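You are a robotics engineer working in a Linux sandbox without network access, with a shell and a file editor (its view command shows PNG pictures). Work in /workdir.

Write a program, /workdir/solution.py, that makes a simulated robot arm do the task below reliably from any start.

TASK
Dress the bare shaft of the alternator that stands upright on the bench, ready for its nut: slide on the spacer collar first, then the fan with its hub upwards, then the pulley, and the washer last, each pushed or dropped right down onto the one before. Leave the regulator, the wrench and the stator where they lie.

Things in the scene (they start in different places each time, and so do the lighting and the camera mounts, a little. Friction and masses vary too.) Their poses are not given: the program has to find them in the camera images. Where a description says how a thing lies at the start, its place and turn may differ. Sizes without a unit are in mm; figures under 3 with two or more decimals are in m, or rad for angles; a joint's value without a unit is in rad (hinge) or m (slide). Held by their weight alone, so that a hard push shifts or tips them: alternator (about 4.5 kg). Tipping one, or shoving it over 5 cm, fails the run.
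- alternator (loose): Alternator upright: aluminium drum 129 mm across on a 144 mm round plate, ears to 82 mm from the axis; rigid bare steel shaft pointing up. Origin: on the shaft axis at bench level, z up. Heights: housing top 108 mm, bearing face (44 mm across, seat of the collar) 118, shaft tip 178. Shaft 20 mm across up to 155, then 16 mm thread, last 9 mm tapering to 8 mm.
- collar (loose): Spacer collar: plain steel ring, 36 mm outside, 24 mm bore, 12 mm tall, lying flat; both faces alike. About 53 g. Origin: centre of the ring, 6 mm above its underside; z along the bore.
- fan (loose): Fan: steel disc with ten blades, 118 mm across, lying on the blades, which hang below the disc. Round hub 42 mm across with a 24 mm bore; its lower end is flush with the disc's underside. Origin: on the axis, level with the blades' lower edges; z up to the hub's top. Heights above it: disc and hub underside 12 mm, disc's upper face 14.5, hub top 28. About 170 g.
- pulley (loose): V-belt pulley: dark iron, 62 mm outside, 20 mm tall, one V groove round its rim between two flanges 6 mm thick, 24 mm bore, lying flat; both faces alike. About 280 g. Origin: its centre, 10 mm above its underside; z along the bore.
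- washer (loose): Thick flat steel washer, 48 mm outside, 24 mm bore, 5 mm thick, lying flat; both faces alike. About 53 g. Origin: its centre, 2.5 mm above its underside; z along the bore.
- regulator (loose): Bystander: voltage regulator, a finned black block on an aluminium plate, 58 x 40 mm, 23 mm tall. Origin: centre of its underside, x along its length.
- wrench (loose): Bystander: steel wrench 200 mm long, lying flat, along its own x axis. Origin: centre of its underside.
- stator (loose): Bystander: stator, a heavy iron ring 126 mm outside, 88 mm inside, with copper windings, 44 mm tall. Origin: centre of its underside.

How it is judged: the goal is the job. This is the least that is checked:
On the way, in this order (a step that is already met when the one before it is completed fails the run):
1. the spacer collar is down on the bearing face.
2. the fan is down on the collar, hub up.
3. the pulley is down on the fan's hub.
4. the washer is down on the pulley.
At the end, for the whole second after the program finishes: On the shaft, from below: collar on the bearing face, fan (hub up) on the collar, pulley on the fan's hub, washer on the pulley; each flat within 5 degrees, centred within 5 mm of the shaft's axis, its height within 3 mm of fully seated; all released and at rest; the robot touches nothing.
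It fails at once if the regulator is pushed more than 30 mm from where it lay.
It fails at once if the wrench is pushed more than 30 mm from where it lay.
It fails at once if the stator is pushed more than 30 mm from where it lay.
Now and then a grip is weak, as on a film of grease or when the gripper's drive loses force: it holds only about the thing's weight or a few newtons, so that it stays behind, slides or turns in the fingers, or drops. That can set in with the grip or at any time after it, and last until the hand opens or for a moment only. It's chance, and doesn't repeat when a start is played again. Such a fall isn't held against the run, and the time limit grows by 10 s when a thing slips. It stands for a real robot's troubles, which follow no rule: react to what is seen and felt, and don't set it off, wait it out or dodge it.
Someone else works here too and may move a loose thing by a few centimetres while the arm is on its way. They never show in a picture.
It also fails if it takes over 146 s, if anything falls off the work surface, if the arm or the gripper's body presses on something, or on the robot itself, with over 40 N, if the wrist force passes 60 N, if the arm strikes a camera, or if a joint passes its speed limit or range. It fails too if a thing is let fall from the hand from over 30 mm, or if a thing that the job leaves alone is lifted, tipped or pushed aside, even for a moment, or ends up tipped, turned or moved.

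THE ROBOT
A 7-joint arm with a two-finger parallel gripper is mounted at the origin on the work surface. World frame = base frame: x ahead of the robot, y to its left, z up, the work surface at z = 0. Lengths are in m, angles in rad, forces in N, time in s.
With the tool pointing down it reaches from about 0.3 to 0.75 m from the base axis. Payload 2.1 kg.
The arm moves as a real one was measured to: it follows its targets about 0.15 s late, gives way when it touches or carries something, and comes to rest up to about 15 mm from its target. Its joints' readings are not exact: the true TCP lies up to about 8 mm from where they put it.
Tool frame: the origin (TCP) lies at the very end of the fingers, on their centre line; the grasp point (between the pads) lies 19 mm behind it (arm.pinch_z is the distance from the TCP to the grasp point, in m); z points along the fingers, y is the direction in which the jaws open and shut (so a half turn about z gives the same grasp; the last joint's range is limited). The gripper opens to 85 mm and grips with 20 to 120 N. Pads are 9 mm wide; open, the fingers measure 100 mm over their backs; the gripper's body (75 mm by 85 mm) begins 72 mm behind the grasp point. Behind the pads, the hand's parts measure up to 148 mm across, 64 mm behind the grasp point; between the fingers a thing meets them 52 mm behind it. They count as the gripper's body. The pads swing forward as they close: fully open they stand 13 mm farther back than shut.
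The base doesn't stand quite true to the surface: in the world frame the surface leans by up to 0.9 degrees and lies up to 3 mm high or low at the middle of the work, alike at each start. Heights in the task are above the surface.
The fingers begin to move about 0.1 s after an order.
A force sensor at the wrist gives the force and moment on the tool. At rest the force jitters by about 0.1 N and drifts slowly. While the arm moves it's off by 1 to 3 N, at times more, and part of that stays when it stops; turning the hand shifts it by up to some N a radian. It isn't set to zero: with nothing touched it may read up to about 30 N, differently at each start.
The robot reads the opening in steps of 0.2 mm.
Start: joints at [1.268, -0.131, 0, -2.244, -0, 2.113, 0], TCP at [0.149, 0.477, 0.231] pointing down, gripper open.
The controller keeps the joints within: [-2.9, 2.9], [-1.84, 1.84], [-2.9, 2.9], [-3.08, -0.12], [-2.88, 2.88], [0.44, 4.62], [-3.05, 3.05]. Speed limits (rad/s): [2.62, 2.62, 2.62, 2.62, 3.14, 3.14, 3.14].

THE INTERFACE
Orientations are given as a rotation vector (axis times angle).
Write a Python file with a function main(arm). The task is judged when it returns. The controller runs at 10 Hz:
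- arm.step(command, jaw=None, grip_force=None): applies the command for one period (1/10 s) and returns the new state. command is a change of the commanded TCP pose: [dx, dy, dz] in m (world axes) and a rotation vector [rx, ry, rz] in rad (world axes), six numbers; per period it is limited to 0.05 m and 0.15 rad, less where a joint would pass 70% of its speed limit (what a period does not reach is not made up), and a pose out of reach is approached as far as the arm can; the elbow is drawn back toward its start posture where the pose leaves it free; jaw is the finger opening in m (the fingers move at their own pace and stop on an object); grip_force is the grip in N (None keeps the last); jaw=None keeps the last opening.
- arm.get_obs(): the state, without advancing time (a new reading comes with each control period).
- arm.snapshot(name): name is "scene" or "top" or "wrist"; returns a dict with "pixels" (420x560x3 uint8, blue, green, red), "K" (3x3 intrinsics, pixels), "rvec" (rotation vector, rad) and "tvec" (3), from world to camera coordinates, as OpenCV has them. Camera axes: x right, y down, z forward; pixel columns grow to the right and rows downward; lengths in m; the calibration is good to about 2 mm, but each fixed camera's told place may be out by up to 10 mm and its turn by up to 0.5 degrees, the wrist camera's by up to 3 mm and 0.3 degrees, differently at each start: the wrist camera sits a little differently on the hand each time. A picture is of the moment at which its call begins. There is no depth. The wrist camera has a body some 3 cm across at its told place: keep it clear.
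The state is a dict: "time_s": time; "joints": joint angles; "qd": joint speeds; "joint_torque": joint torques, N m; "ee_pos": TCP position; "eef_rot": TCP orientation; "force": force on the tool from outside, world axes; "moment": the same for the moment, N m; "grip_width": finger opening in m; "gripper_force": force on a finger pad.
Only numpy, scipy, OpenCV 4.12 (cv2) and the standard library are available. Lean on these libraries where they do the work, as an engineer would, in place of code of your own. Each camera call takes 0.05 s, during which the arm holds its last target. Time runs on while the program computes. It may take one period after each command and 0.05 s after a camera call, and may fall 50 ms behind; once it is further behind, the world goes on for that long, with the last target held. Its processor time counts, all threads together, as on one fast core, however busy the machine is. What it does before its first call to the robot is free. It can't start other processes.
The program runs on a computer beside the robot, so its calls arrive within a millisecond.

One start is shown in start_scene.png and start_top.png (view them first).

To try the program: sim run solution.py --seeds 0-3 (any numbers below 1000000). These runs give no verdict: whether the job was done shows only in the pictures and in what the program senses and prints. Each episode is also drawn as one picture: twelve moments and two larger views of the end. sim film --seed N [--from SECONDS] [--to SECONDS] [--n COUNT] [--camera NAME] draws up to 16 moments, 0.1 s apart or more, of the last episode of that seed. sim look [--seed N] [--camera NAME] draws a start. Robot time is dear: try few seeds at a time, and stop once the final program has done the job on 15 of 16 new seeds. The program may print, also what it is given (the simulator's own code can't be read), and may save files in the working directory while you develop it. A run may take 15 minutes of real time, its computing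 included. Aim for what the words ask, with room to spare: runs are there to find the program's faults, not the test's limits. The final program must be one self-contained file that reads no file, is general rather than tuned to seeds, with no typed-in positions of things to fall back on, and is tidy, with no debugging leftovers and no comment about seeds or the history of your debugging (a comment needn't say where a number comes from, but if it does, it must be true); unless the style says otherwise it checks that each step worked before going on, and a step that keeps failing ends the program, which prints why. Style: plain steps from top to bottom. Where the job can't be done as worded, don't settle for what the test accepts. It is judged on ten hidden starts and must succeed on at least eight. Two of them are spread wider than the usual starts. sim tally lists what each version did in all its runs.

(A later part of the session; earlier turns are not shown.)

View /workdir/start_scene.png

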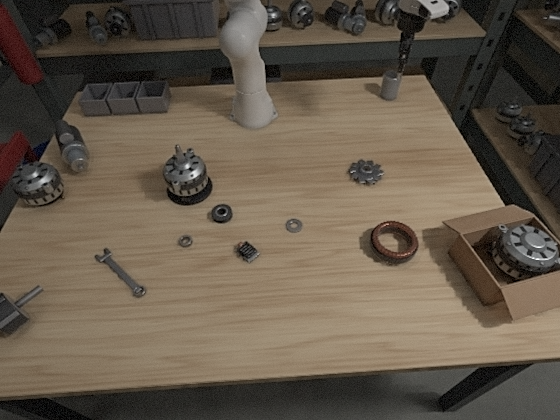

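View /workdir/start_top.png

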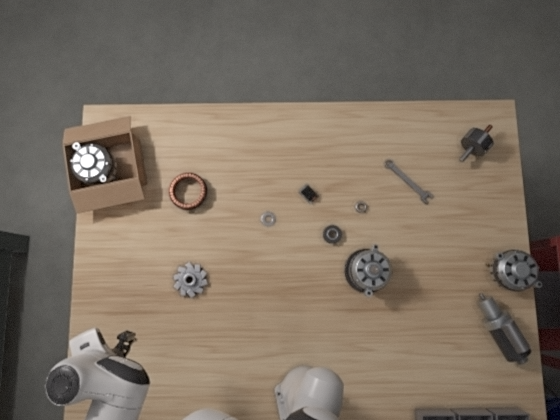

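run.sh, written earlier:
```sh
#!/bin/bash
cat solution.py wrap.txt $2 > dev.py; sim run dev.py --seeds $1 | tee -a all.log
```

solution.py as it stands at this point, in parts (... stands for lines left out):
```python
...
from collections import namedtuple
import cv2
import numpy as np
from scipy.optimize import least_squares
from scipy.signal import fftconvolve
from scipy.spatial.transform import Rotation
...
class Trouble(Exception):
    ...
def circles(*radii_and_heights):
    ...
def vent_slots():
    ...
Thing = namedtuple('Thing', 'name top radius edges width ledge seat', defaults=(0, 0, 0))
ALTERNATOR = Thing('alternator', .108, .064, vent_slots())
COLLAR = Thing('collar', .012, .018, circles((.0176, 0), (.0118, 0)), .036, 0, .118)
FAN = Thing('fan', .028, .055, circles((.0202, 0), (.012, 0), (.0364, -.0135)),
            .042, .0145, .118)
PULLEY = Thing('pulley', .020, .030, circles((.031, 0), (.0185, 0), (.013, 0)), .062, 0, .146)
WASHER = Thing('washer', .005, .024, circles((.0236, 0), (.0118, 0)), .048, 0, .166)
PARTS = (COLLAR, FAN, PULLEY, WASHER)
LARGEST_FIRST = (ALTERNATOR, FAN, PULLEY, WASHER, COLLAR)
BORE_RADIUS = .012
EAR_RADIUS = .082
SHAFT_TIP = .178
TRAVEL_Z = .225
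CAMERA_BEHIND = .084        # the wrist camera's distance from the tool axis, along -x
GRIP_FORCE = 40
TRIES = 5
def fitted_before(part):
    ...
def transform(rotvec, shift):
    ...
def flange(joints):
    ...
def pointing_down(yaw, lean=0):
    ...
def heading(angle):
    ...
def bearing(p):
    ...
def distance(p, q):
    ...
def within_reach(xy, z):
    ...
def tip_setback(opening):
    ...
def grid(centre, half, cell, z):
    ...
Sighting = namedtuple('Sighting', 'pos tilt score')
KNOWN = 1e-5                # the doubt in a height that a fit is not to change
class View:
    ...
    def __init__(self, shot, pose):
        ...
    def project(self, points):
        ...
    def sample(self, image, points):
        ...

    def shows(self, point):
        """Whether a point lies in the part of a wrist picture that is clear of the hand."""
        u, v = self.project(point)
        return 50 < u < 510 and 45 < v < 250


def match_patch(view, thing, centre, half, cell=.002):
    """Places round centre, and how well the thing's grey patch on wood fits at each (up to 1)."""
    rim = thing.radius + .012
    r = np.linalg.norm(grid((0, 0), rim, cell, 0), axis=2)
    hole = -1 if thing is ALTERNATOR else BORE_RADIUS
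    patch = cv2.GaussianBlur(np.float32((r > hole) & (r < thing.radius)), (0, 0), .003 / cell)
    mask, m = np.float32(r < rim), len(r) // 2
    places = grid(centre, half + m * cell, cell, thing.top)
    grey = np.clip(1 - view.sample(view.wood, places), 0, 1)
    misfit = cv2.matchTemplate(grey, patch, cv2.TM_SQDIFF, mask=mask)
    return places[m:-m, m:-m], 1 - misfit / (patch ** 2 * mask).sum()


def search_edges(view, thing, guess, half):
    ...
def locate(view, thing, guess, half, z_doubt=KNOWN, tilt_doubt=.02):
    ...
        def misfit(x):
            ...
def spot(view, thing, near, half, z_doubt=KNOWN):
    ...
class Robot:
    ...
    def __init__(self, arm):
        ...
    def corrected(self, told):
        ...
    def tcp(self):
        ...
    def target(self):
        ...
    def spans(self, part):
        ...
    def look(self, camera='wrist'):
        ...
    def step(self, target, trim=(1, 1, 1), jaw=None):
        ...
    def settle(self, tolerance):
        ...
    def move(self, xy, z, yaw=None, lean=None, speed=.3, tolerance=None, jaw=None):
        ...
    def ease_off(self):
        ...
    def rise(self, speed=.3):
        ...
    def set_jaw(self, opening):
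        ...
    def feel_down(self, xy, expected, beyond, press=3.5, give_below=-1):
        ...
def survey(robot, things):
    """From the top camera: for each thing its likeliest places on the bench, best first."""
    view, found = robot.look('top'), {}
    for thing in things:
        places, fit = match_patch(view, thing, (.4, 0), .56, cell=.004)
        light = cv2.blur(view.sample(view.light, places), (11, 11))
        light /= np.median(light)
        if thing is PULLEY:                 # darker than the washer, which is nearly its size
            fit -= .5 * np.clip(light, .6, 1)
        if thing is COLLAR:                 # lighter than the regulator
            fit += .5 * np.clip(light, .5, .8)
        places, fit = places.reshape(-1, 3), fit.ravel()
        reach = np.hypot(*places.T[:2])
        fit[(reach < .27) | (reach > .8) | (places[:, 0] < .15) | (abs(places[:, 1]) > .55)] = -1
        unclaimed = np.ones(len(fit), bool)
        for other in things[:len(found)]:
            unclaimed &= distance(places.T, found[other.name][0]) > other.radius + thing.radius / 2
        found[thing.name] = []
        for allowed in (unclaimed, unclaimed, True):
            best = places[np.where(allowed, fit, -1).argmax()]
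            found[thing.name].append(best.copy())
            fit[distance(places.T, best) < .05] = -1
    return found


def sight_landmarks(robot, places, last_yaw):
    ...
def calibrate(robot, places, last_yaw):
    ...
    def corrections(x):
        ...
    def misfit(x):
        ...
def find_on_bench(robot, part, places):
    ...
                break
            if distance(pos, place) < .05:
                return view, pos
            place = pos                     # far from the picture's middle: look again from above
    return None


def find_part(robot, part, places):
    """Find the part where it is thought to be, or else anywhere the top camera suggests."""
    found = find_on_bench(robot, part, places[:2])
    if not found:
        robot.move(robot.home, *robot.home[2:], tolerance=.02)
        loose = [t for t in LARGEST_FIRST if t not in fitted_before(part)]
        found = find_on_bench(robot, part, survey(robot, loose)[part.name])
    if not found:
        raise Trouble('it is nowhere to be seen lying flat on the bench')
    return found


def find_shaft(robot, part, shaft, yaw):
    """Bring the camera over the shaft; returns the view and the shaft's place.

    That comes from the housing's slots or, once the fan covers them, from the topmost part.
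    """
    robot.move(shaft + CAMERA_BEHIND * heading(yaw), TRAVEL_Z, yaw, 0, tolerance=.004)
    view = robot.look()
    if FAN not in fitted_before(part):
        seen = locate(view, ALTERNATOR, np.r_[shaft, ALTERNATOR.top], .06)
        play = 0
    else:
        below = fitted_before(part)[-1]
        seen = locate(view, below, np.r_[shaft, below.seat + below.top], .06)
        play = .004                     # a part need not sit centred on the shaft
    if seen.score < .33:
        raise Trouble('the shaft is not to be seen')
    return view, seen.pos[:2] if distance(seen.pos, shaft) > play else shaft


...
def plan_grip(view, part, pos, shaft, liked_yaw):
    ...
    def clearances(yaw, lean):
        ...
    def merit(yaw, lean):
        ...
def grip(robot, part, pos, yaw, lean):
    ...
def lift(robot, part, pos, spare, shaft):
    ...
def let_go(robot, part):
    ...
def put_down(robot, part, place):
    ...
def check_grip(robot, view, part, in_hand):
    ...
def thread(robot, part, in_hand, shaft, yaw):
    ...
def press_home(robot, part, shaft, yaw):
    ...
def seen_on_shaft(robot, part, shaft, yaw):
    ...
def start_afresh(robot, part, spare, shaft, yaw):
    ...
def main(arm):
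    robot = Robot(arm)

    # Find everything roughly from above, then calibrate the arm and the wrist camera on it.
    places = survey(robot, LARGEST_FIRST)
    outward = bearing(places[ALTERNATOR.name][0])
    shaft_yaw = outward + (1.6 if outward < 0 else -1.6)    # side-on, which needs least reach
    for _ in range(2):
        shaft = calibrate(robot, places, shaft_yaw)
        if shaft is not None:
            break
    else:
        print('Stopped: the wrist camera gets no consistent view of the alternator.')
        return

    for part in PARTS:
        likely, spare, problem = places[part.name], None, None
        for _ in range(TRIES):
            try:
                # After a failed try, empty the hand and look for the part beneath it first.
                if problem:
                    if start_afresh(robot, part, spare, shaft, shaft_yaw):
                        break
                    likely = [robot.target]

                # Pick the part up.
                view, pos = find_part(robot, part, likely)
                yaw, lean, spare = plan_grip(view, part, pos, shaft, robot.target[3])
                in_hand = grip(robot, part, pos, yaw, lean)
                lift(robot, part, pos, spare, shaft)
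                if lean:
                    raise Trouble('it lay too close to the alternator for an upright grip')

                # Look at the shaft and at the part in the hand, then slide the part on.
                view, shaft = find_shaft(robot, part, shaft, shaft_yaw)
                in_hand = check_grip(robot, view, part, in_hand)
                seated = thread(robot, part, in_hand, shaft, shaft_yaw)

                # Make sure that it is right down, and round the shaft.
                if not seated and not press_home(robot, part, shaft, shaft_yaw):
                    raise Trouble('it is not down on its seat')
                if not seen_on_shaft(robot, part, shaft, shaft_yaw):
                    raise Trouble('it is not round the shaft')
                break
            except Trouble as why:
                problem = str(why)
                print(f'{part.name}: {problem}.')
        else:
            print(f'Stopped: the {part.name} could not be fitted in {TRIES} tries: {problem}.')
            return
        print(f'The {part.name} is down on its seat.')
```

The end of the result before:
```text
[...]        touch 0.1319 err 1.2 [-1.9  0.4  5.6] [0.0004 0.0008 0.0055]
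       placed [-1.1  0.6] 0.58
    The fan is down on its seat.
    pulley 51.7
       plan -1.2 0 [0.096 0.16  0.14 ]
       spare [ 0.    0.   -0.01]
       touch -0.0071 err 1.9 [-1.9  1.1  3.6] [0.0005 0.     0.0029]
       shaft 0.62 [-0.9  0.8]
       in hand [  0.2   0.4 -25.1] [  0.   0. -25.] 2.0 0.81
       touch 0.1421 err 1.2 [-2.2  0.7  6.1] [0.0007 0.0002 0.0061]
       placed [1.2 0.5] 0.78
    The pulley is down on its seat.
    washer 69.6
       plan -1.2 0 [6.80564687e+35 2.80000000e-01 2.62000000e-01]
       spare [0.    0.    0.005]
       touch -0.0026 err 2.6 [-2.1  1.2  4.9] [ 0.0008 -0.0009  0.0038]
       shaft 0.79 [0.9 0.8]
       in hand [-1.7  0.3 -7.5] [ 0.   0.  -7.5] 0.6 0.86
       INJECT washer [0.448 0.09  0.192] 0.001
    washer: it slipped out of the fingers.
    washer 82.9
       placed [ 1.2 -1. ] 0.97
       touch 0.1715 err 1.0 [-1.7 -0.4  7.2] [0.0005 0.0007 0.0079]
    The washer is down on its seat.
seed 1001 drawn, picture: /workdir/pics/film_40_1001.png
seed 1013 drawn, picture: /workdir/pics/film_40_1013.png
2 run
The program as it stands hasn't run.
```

```bash
cd /workdir; sim tally | tail -2; cp $(sim film --seed 1013 --from 18.2 --to 21.0 --n 8 --camera wrist | awk '{print $NF}' | tail -1) m.png
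```

View /workdir/m.png

```text
version 12, dev.py: 2 runs, on seeds 1001,1013; peak wrist force 17 N, highest fall 13 mm, largest shift of a thing to be left alone 0 mm
The program as it stands hasn't run.
```

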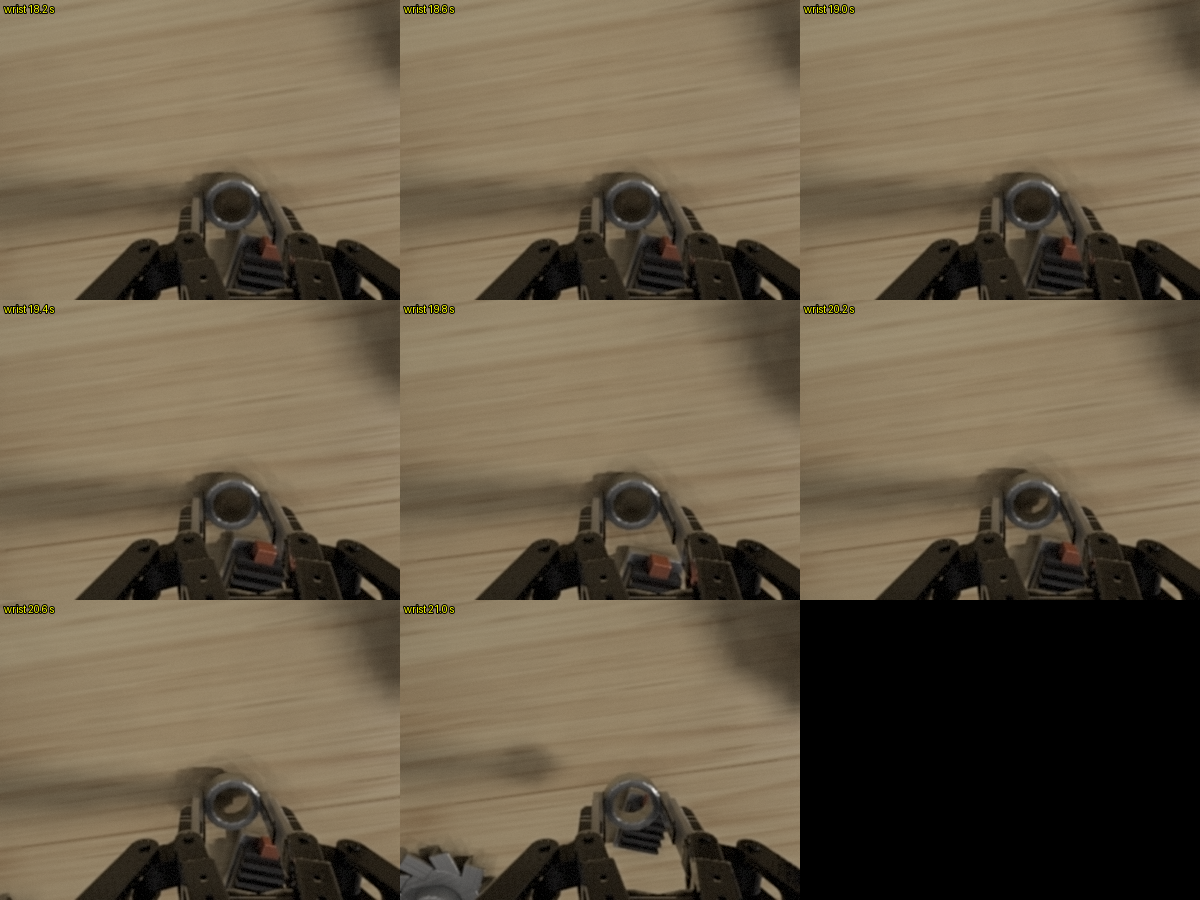

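```bash
cd /workdir; sim run solution.py --seeds 2000-2007 | tee final2.log | grep -v "drawn\|printed"; sim tally | tail -1
```

```text
seed 2000: ran (85.24 s, 0.24 s of it while the program computed)
  peaks (forces smoothed over 0.04 s; joint_speed as a share of its limit): {'wrist_N': 17.56, 'joint_speed': 0.43}; upsets: ['collar was moved 18 mm at 10.4 s']
    The collar is down on its seat.
    The fan is down on its seat.
    The pulley is down on its seat.
    The washer is down on its seat.
seed 2001: ran (88.95 s, 0.35 s of it while the program computed)
  peaks (forces smoothed over 0.04 s; joint_speed as a share of its limit): {'wrist_N': 18.0, 'joint_speed': 0.39}
    The collar is down on its seat.
    The fan is down on its seat.
    The pulley is down on its seat.
    washer: the grip feels weak, gripping again.
    The washer is down on its seat.
seed 2002: ran (86.05 s, 0.25 s of it while the program computed)
  peaks (forces smoothed over 0.04 s; joint_speed as a share of its limit): {'wrist_N': 20.18, 'joint_speed': 0.45}
    The collar is down on its seat.
    The fan is down on its seat.
    The pulley is down on its seat.
    The washer is down on its seat.
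seed 2003: ran (80.86 s, 0.26 s of it while the program computed)
  peaks (forces smoothed over 0.04 s; joint_speed as a share of its limit): {'wrist_N': 19.29, 'joint_speed': 0.46}
    The collar is down on its seat.
    The fan is down on its seat.
    The pulley is down on its seat.
    The washer is down on its seat.
seed 2004: ran (115.07 s, 0.47 s of it while the program computed)
  peaks (forces smoothed over 0.04 s; joint_speed as a share of its limit): {'wrist_N': 19.03, 'joint_speed': 0.49}; upsets: ['collar was moved 35 mm at 4.5 s']
    collar: it is nowhere to be seen lying flat on the bench.
    collar: the grip feels weak, gripping again.
    The collar is down on its seat.
    The fan is down on its seat.
    The pulley is down on its seat.
    The washer is down on its seat.
seed 2005: ran (90.01 s, 0.21 s of it while the program computed)
  peaks (forces smoothed over 0.04 s; joint_speed as a share of its limit): {'wrist_N': 16.61, 'joint_speed': 0.36}; upsets: ['collar was moved 27 mm at 14.4 s']
    collar: it has been moved.
    The collar is down on its seat.
    The fan is down on its seat.
    The pulley is down on its seat.
    The washer is down on its seat.
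seed 2006: ran (84.22 s, 0.22 s of it while the program computed)
  peaks (forces smoothed over 0.04 s; joint_speed as a share of its limit): {'wrist_N': 16.73, 'joint_speed': 0.43}; upsets: ['collar was moved 24 mm at 11.3 s']
    The collar is down on its seat.
    The fan is down on its seat.
    The pulley is down on its seat.
    The washer is down on its seat.
seed 2007: ran (86.58 s, 0.28 s of it while the program computed)
  peaks (forces smoothed over 0.04 s; joint_speed as a share of its limit): {'wrist_N': 23.46, 'joint_speed': 0.4}; upsets: ['collar was moved 34 mm at 3.4 s']
    The collar is down on its seat.
    The fan is down on its seat.
    The pulley is down on its seat.
    The washer is down on its seat.
8 run
version 13, solution.py as it stands: 8 runs, on seeds 2000-2007; peak wrist force 24 N, highest fall 1 mm, largest shift of a thing to be left alone 0 mm
```

```bash
cd /workdir; cp $(sim film --seed 2004 --from 3 --to 33 --n 16 --camera wrist | awk '{print $NF}' | tail -1) m.png; cp $(sim look --seed 2004 --camera top | awk '{print $NF}') m2.png
```

View /workdir/m.png

View /workdir/m2.png

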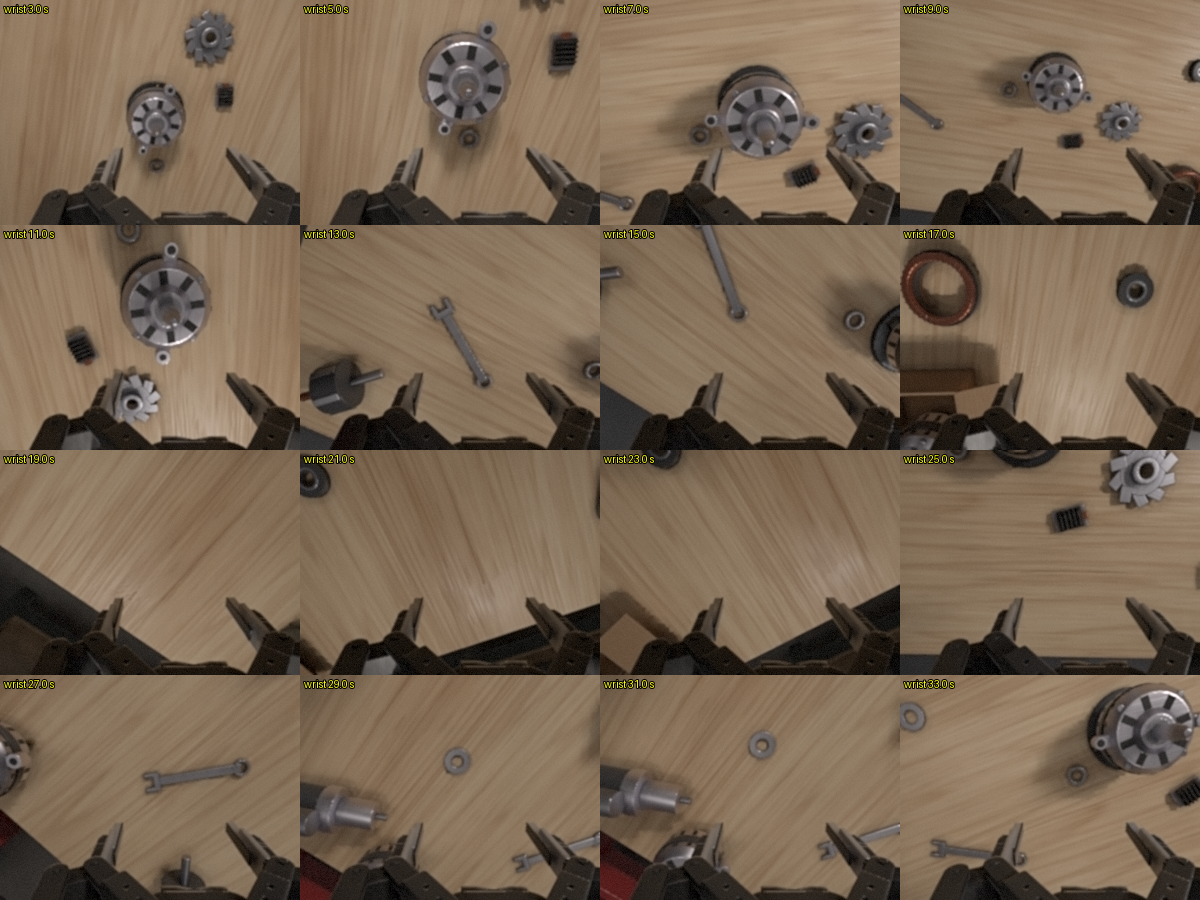

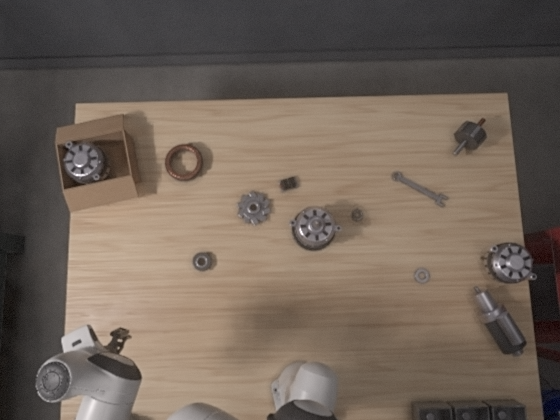

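```bash
cd /workdir; for s in $(seq 1000 1015) $(seq 2000 2007) $(seq 48 140); do f=$(sim look --seed $s --camera top | awk '{print $2}'); mv $f tops/s$s.png; done; cat > t6.py <<'E'
from solution import *
import pickle,glob
np.set_printoptions(suppress=True,precision=2,linewidth=200)
d=pickle.load(open('p0.pkl','rb'))['top'];pose=np.linalg.inv(transform(d['rvec'],d['tvec']))
class Rb:
    def look(s,c):return s.v
out=[];crops=[];names=[]
for fn in sorted(glob.glob('tops/*.png')):
    r=Rb();im=cv2.imread(fn);v=r.v=View(dict(d,pixels=im),pose);f=survey(r,LARGEST_FIRST)
    P,fit=match_patch(v,COLLAR,(.4,0),.56,.004);L=v.sample(v.light,P);l=cv2.blur(L,(11,11))
    rel=l/cv2.blur(L,(21,21));glob_=l/np.median(l)
    rr=np.linalg.norm(grid((0,0),.03,.004,0),axis=2);patch=cv2.GaussianBlur(np.float32((rr>.012)&(rr<.018)),(0,0),.75)
    ncc=np.pad(cv2.matchTemplate(np.float32(1-v.sample(v.wood,P)),patch,cv2.TM_CCOEFF_NORMED),len(rr)//2)
    R_=np.hypot(P[...,0],P[...,1]);ok=(R_>.27)&(R_<.8)&(P[...,0]>.15)&(abs(P[...,1])<.55)
    for o in LARGEST_FIRST[:4]: ok&=distance(P.T,f[o.name][0]).T>o.radius+.009
    V=[fit,fit+.5*np.clip(glob_,.5,.8),fit+.8*np.clip(rel,.6,.9),ncc,fit+ncc,fit+.5*ncc+.8*np.clip(rel,.6,.9),fit+ncc+.8*np.clip(rel,.6,.9)]
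    b=P.reshape(-1,3)[np.where(ok,V[-1],-9).argmax()];near=distance(P.T,b).T<.03
    out.append([x[ok&near].max()-x[ok&~near].max() for x in V]);names.append(fn)
    c=[]
    for p in [f[t.name][0] for t in (ALTERNATOR,FAN,PULLEY,WASHER)]+[b]:
        u=v.project(p).astype(int);c.append(cv2.resize(im[u[1]-14:u[1]+14,u[0]-14:u[0]+14],(56,56),interpolation=cv2.INTER_CUBIC))
    crops.append(np.hstack(c))
out=np.array(out);print(len(out));print(np.sort(out,0)[:6]);print(np.median(out,0));print([names[i] for i in out.argmin(0)])
crops+=[0*crops[0]]*(-len(crops)%6);cv2.imwrite('m.png',np.vstack([np.hstack(crops[k:k+6]) for k in range(0,len(crops),6)]))
E
python3 t6.py
```

View /workdir/m.png

```text
164
[[-0.08 -0.14 -0.12  0.04 -0.02 -0.01  0.09]
 [-0.07  0.04  0.02  0.05  0.04  0.06  0.1 ]
 [-0.05  0.04  0.05  0.07  0.05  0.12  0.17]
 [-0.02  0.06  0.06  0.08  0.08  0.13  0.19]
 [ 0.    0.07  0.06  0.09  0.09  0.14  0.22]
 [ 0.01  0.07  0.07  0.09  0.14  0.15  0.23]]
[0.21 0.25 0.23 0.17 0.48 0.4  0.54]
['tops/s2004.png', 'tops/s2004.png', 'tops/s2004.png', 'tops/s46.png', 'tops/s121.png', 'tops/s2004.png', 'tops/s121.png']
```

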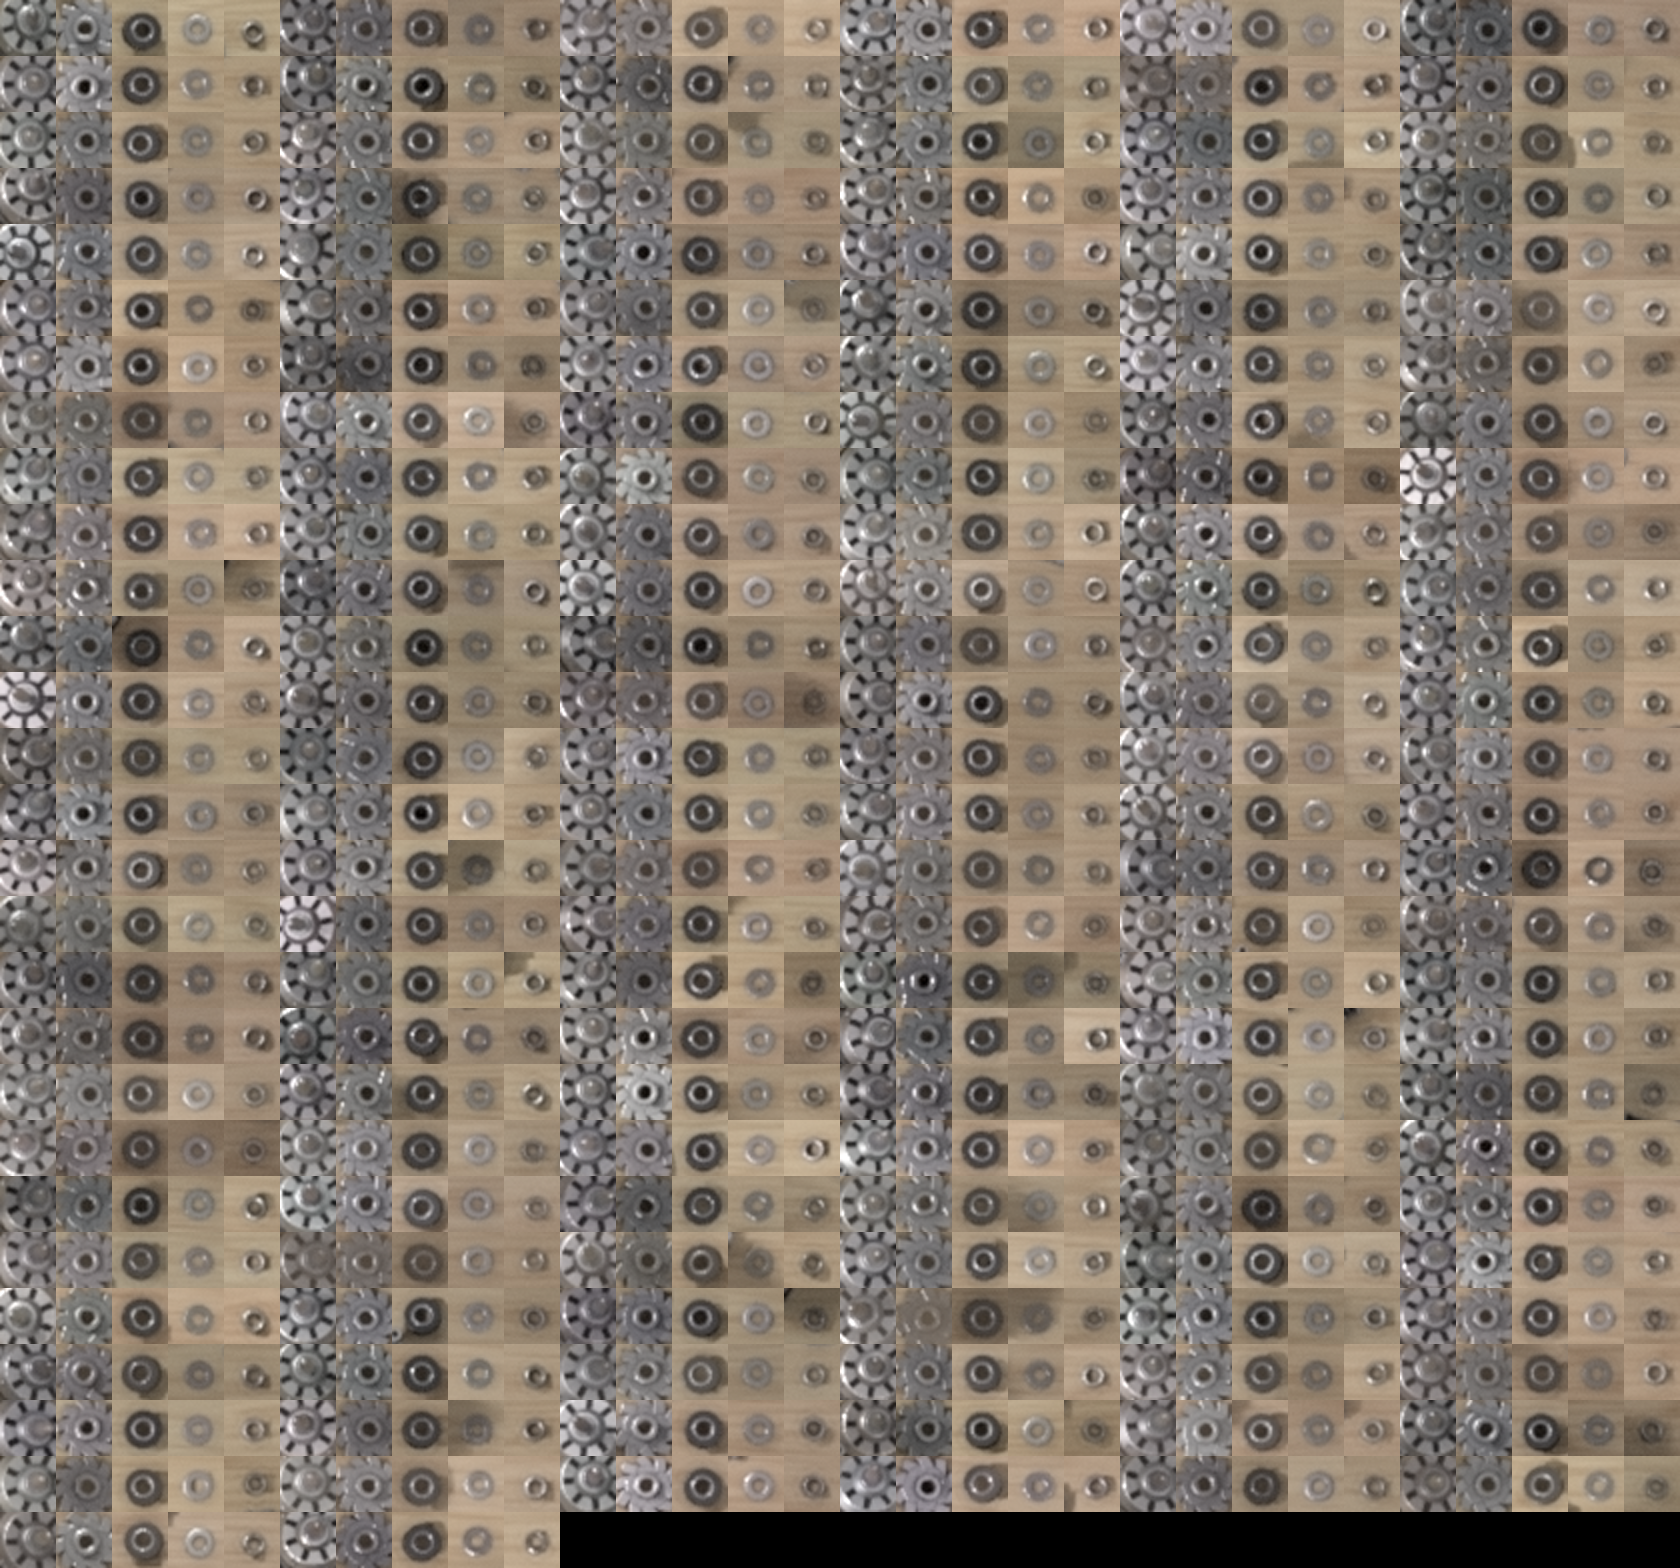

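```bash
cd /workdir; python3 - <<'E'
s=open('solution_dev.py').read()
def rep(a,b):
    global s
    assert s.count(a)==1,a
    s=s.replace(a,b)
rep("""def match_patch(view, thing, centre, half, cell=.002):
    \"\"\"Places round centre, and how well the thing's grey patch on wood fits at each (up to 1).\"\"\"
    rim = thing.radius + .012
    r = np.linalg.norm(grid((0, 0), rim, cell, 0), axis=2)
    hole = -1 if thing is ALTERNATOR else BORE_RADIUS
    patch = cv2.GaussianBlur(np.float32((r > hole) & (r < thing.radius)), (0, 0), .003 / cell)
    mask, m = np.float32(r < rim), len(r) // 2
""","""def grey_patch(thing, cell):
    \"\"\"The thing from above, 1 on metal and 0 on wood, and a mask of it with some wood round it.\"\"\"
    rim = thing.radius + .012
    r = np.linalg.norm(grid((0, 0), rim, cell, 0), axis=2)
    hole = -1 if thing is ALTERNATOR else BORE_RADIUS
    patch = cv2.GaussianBlur(np.float32((r > hole) & (r < thing.radius)), (0, 0), .003 / cell)
    return patch, np.float32(r < rim)


def match_patch(view, thing, centre, half, cell=.002):
    \"\"\"Places round centre, and how well the thing's grey patch on wood fits at each (up to 1).\"\"\"
    patch, mask = grey_patch(thing, cell)
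    m = len(patch) // 2
""")
rep("""    view, found = robot.look('top'), {}
""","""    view, found, cell = robot.look('top'), {}, .004
""")
rep("""(.4, 0), .56, cell=.004)
        light = cv2.blur(view.sample(view.light, places), (11, 11))
        light /= np.median(light)
""","""(.4, 0), .56, cell)
        light, around = (cv2.blur(view.sample(view.light, places), (n, n)) for n in (11, 21))
""")
rep("np.clip(light, .6, 1)","np.clip(light / np.median(light), .6, 1)")
rep("""        if thing is COLLAR:                 # lighter than the regulator
            fit += .5 * np.clip(light, .5, .8)
""","""        if thing is COLLAR:                 # lighter than the regulator, and a ring even in shade
            ring = grey_patch(thing, cell)[0]
            shape = cv2.matchTemplate(1 - view.sample(view.wood, places), ring, cv2.TM_CCOEFF_NORMED)
            fit += np.pad(shape, len(ring) // 2) + .8 * np.clip(light / around, .6, .9)
""")
rep("shape = cv2.matchTemplate(1 - view.sample(view.wood, places), ring, cv2.TM_CCOEFF_NORMED)","grey = 1 - view.sample(view.wood, places)\n            shape = cv2.matchTemplate(grey, ring, cv2.TM_CCOEFF_NORMED)")
rep("for allowed in (unclaimed, unclaimed, True):","for allowed in (unclaimed, True):")
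a=s.index("def find_part(");b=s.index("def find_shaft(")
s=s[:a]+'''def sweep(robot, part):
    """Pass the wrist camera high over the bench, yielding each place where it sees the part."""
    for angle in (-.7, -.23, .23, .7):
        robot.move(.59 * heading(angle), .36, angle, 0, tolerance=.01, jaw=.085)
        pos = spot(robot.look(), part, .56 * heading(angle), .18)
        if pos is not None:
            yield pos


def find_part(robot, part, place):
    """Find the part where it is thought to be, or else by a search with either camera."""
    found = find_on_bench(robot, part, [place])
    if not found:
        robot.move(robot.home, *robot.home[2:], tolerance=.02)
        loose = [t for t in LARGEST_FIRST if t not in fitted_before(part)]
        found = find_on_bench(robot, part, survey(robot, loose)[part.name])
    if not found:
        found = find_on_bench(robot, part, sweep(robot, part))
    if not found:
        raise Trouble('it is nowhere to be seen lying flat on the bench')
    return found


'''+s[b:]
rep("likely, spare, problem = places[part.name], None, None","likely, spare, problem = places[part.name][0], None, None")
rep("likely = [robot.target]","likely = robot.target")
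rep("for each thing its likeliest places on the bench, best first.","each thing's likeliest place on the bench, and a second choice.")
open('solution_dev.py','w').write(s)
open('solution.py','w').write(''.join(l for l in s.splitlines(True) if '# DEV' not in l))
E
awk 'length>100' solution.py
sed -i 's/    out.append(\[x/    assert distance(b,f["collar"][0])<.01,fn\n    out.append([x/' t6.py; python3 t6.py | head -1
cat > i2.txt <<'E'

_sv = survey
def survey(robot, things):
    f = _sv(robot, things)
    f['collar'] = [np.array([.35, .3, .012]), np.array([.33, .1, .012])]
    return f
E
./run.sh 2004 i2.txt | grep -v "spot alt\|  grip\|  side"
```

```text
164
seed 2004: ran (98.5 s, 0.5 s of it while the program computed)
  peaks (forces smoothed over 0.04 s; joint_speed as a share of its limit): {'wrist_N': 19.06, 'joint_speed': 0.42}; upsets: ['collar was moved 35 mm at 4.5 s']
  printed:
    REC 1.2433
       spot fan 0.88 -0.11 0.57 [0.5693 0.1229 0.0191]
       cal 6 [-0.01 -0.04  0.1  -0.01  1.47 -0.49  0.44  0.    0.05  0.02] [ 2.6 -0.6 -0.2] [ 0.06 -0.02] -0.2 aside [0.2 0.2 0.2 0.1 0.2]
    collar 11.0
       spot collar 0.44 0.34 0.04 [0.3827 0.418  0.012 ]
       spot collar 0.39 0.27 0.03 [0.38  0.421 0.012]
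       spot collar 0.23 0.13 0.02 [0.443 0.123 0.012]
       spot collar 0.27 0.2 0.01 [ 0.4743 -0.3028  0.012 ]
       spot collar 0.92 0.52 0.86 [ 0.5382 -0.1659  0.012 ]
       spot collar 0.88 0.51 0.9 [ 0.5379 -0.1662  0.012 ]
       plan 2.2 0 [0.045 0.    0.146]
       spare [ 0.01  -0.028 -0.002]
       spot collar 0.77 0.52 0.94 [ 0.5383 -0.167   0.012 ]
       touch -0.0006 err 2.3 [-2.1  1.   3.8] [ 0.0008 -0.0005  0.0036]
       shaft 0.89 [0.2 0.5]
       in hand [ -0.5   0.1 -13. ] [  0.   0. -13.] 4.3 0.81
       touch 0.1191 err 2.1 [-2.  -0.4  5.1] [ 0.0006 -0.      0.0047]
       placed [-2.1  2.6] 0.6
    The collar is down on its seat.
    fan 44.5
       spot fan 0.87 -0.08 0.61 [0.5676 0.1424 0.028 ]
       plan 1.2 0 [1.    0.084 0.08 ]
       spare [ 0.     0.    -0.018]
       spot fan 0.82 -0.05 0.69 [0.5675 0.1415 0.028 ]
       touch 0.0118 err 1.3 [-2.1 -0.1  4.7] [0.0008 0.0002 0.003 ]
       shaft 0.89 [ 0.  -0.2]
       in hand [ -0.6   0.2 -15.2] [  0.    0.  -15.2] 2.3 0.61
       touch 0.1329 err 2.1 [-1.4 -0.2  6.1] [ 0.0008 -0.0002  0.0065]
       placed [-0.8  0. ] 0.54
    The fan is down on its seat.
    pulley 61.5
       spot pulley 0.98 0.36 0.9 [0.3948 0.3138 0.02  ]
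       plan 1.2 0 [6.80564687e+35 2.61000000e-01 2.39000000e-01]
       spare [ 0.    0.   -0.01]
       spot pulley 0.97 0.36 0.89 [0.3953 0.3126 0.02  ]
       touch -0.0095 err -0.5 [-2.9 -1.5  5.1] [0.0004 0.0001 0.0029]
       shaft 0.56 [-0.8  0.3]
       in hand [  0.2   0.6 -25. ] [  0.   0. -25.] 9.1 0.78
       touch 0.143 err 2.0 [-1.3 -0.2  5.3] [ 0.0007 -0.0001  0.0058]
       placed [0.9 0.9] 0.76
    The pulley is down on its seat.
    washer 79.5
       spot washer 0.97 0.62 0.88 [ 0.3332 -0.4052  0.005 ]
       plan 1.2 0 [6.80564687e+35 2.38000000e-01 4.02000000e-01]
       spare [0.    0.    0.005]
       spot washer 0.95 0.54 0.94 [ 0.3328 -0.405   0.005 ]
       touch -0.0028 err 2.5 [-1.8  2.7  5. ] [ 0.0005 -0.0011  0.0036]
       shaft 0.78 [1.2 1.1]
       in hand [-0.8 -0.2 -7.4] [ 0.   0.  -7.4] 2.2 0.88
       touch 0.1659 err 2.3 [-1.5  0.1  5.6] [ 0.0003 -0.0002  0.0065]
       placed [0.4 1.5] 0.96
    The washer is down on its seat.
seed 2004 drawn, picture: /workdir/pics/film_49_2004.png
1 run
```

```bash
cd /workdir; sed -i 's/tilt > .19/tilt > .25/' solution_dev.py solution.py; sim run solution.py --seeds 3000-3007 | tee final3.log | grep -v "drawn\|printed"; sim tally | tail -1
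```

```text
seed 3000: ran (83.6 s, 0.3 s of it while the program computed)
  peaks (forces smoothed over 0.04 s; joint_speed as a share of its limit): {'wrist_N': 17.94, 'joint_speed': 0.49}; upsets: ['collar was moved 17 mm at 12.0 s']
    The collar is down on its seat.
    The fan is down on its seat.
    The pulley is down on its seat.
    The washer is down on its seat.
seed 3001: ran (86.06 s, 0.26 s of it while the program computed)
  peaks (forces smoothed over 0.04 s; joint_speed as a share of its limit): {'wrist_N': 23.13, 'joint_speed': 0.46}
    The collar is down on its seat.
    The fan is down on its seat.
    The pulley is down on its seat.
    The washer is down on its seat.
seed 3002: ran (84.03 s, 0.23 s of it while the program computed)
  peaks (forces smoothed over 0.04 s; joint_speed as a share of its limit): {'wrist_N': 17.4, 'joint_speed': 0.36}
    The collar is down on its seat.
    The fan is down on its seat.
    The pulley is down on its seat.
    The washer is down on its seat.
seed 3003: ran (86.44 s, 0.24 s of it while the program computed)
  peaks (forces smoothed over 0.04 s; joint_speed as a share of its limit): {'wrist_N': 18.51, 'joint_speed': 0.4}
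    The collar is down on its seat.
    The fan is down on its seat.
    The pulley is down on its seat.
    The washer is down on its seat.
seed 3004: ran (88.88 s, 0.28 s of it while the program computed)
  peaks (forces smoothed over 0.04 s; joint_speed as a share of its limit): {'wrist_N': 16.33, 'joint_speed': 0.36}
    The collar is down on its seat.
    The fan is down on its seat.
    The pulley is down on its seat.
    The washer is down on its seat.
seed 3005: ran (88.61 s, 0.41 s of it while the program computed)
  peaks (forces smoothed over 0.04 s; joint_speed as a share of its limit): {'wrist_N': 15.39, 'joint_speed': 0.43}; upsets: ['collar was moved 35 mm at 13.8 s']
    collar: it has been moved.
    The collar is down on its seat.
    The fan is down on its seat.
    The pulley is down on its seat.
    The washer is down on its seat.
seed 3006: ran (83.03 s, 0.33 s of it while the program computed)
  peaks (forces smoothed over 0.04 s; joint_speed as a share of its limit): {'wrist_N': 16.06, 'joint_speed': 0.44}; upsets: ['collar was moved 27 mm at 10.6 s']
    collar: the grip feels weak, gripping again.
    The collar is down on its seat.
    The fan is down on its seat.
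    The pulley is down on its seat.
    The washer is down on its seat.
seed 3007: ran (94.06 s, 0.36 s of it while the program computed)
  peaks (forces smoothed over 0.04 s; joint_speed as a share of its limit): {'wrist_N': 18.58, 'joint_speed': 0.38}; upsets: ['collar was moved 22 mm at 14.5 s']
    collar: it has been moved.
    The collar is down on its seat.
    The fan is down on its seat.
    The pulley is down on its seat.
    The washer is down on its seat.
8 run
version 15, solution.py as it stands: 8 runs, on seeds 3000-3007; peak wrist force 23 N, highest fall 1 mm, largest shift of a thing to be left alone 0 mm
```

```bash
cd /workdir; sim run solution.py --seeds 3008-3015 | tee -a final3.log | grep -v "drawn\|printed"; sim tally | tail -1; grep -n -i "# DEV\|seed\|open(" solution.py; python3 - <<'E'
import cv2,glob,numpy as np
W=[]
for s in range(3000,3016):
    im=cv2.imread(glob.glob(f'pics/film_*_{s}.png')[0]);w=im[690:1010,170:490].copy();cv2.putText(w,str(s),(5,20),0,.6,(0,255,0),2);W.append(cv2.resize(w,(420,420)))
cv2.imwrite('m.png',np.vstack([np.hstack(W[k:k+4]) for k in range(0,16,4)]))
E
```

View /workdir/m.png

```text
seed 3008: ran (85.98 s, 0.28 s of it while the program computed)
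  peaks (forces smoothed over 0.04 s; joint_speed as a share of its limit): {'wrist_N': 18.61, 'joint_speed': 0.36}; upsets: ['collar was moved 26 mm at 13.4 s']
    The collar is down on its seat.
    The fan is down on its seat.
    The pulley is down on its seat.
    The washer is down on its seat.
seed 3009: ran (85.11 s, 0.21 s of it while the program computed)
  peaks (forces smoothed over 0.04 s; joint_speed as a share of its limit): {'wrist_N': 20.84, 'joint_speed': 0.36}; upsets: ['collar was moved 21 mm at 12.1 s']
    The collar is down on its seat.
    The fan is down on its seat.
    The pulley is down on its seat.
    The washer is down on its seat.
seed 3010: ran (88.13 s, 0.33 s of it while the program computed)
  peaks (forces smoothed over 0.04 s; joint_speed as a share of its limit): {'wrist_N': 16.83, 'joint_speed': 0.42}; upsets: ['collar was moved 18 mm at 12.2 s']
    The collar is down on its seat.
    The fan is down on its seat.
    pulley: the grip feels weak, gripping again.
    The pulley is down on its seat.
    The washer is down on its seat.
seed 3011: ran (89.02 s, 0.32 s of it while the program computed)
  peaks (forces smoothed over 0.04 s; joint_speed as a share of its limit): {'wrist_N': 20.26, 'joint_speed': 0.36}; upsets: ['collar was moved 27 mm at 12.3 s']
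    The collar is down on its seat.
    The fan is down on its seat.
    The pulley is down on its seat.
    The washer is down on its seat.
seed 3012: ran (85.72 s, 0.32 s of it while the program computed)
  peaks (forces smoothed over 0.04 s; joint_speed as a share of its limit): {'wrist_N': 21.77, 'joint_speed': 0.36}
    The collar is down on its seat.
    The fan is down on its seat.
    The pulley is down on its seat.
    The washer is down on its seat.
seed 3013: ran (87.1 s, 0.4 s of it while the program computed)
  peaks (forces smoothed over 0.04 s; joint_speed as a share of its limit): {'wrist_N': 23.73, 'joint_speed': 0.55}
    collar: the grip feels weak, gripping again.
    The collar is down on its seat.
    The fan is down on its seat.
    The pulley is down on its seat.
    washer: the grip feels weak, gripping again.
    The washer is down on its seat.
seed 3014: ran (90.37 s, 0.37 s of it while the program computed)
  peaks (forces smoothed over 0.04 s; joint_speed as a share of its limit): {'wrist_N': 20.7, 'joint_speed': 0.35}; upsets: ['collar was moved 22 mm at 5.2 s']
    The collar is down on its seat.
    fan: the grip feels weak, gripping again.
    The fan is down on its seat.
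    The pulley is down on its seat.
    The washer is down on its seat.
seed 3015: ran (85.22 s, 0.32 s of it while the program computed)
  peaks (forces smoothed over 0.04 s; joint_speed as a share of its limit): {'wrist_N': 21.27, 'joint_speed': 0.36}; upsets: ['collar was moved 17 mm at 11.5 s']
    collar: the grip feels weak, gripping again.
    The collar is down on its seat.
    The fan is down on its seat.
    The pulley is down on its seat.
    The washer is down on its seat.
8 run
version 15, solution.py as it stands: 16 runs, on seeds 3000-3015; peak wrist force 24 N, highest fall 1 mm, largest shift of a thing to be left alone 0 mm
```

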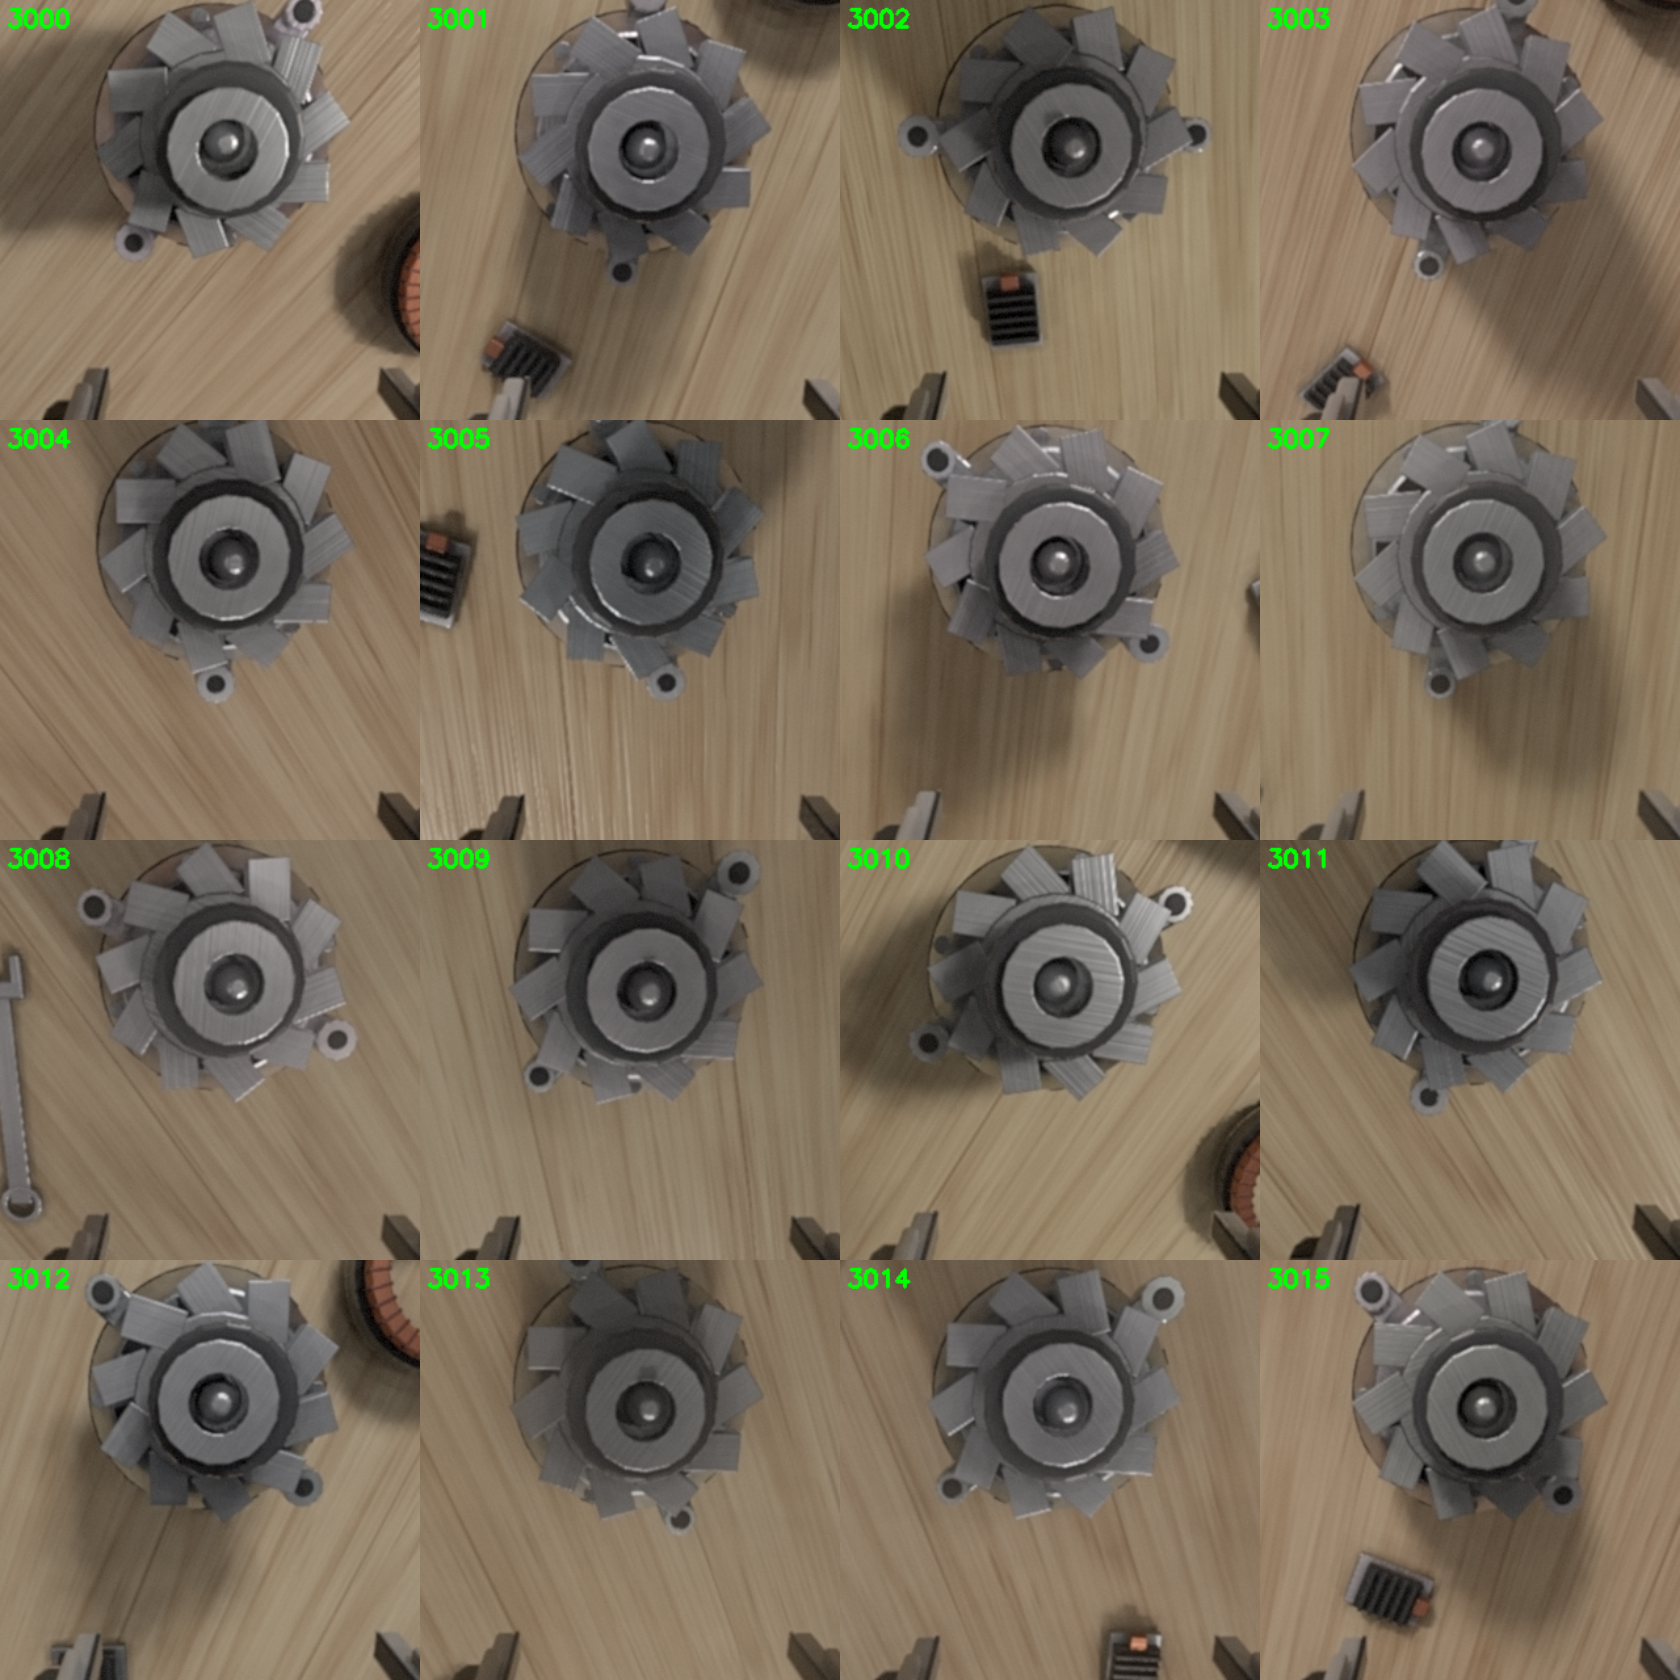

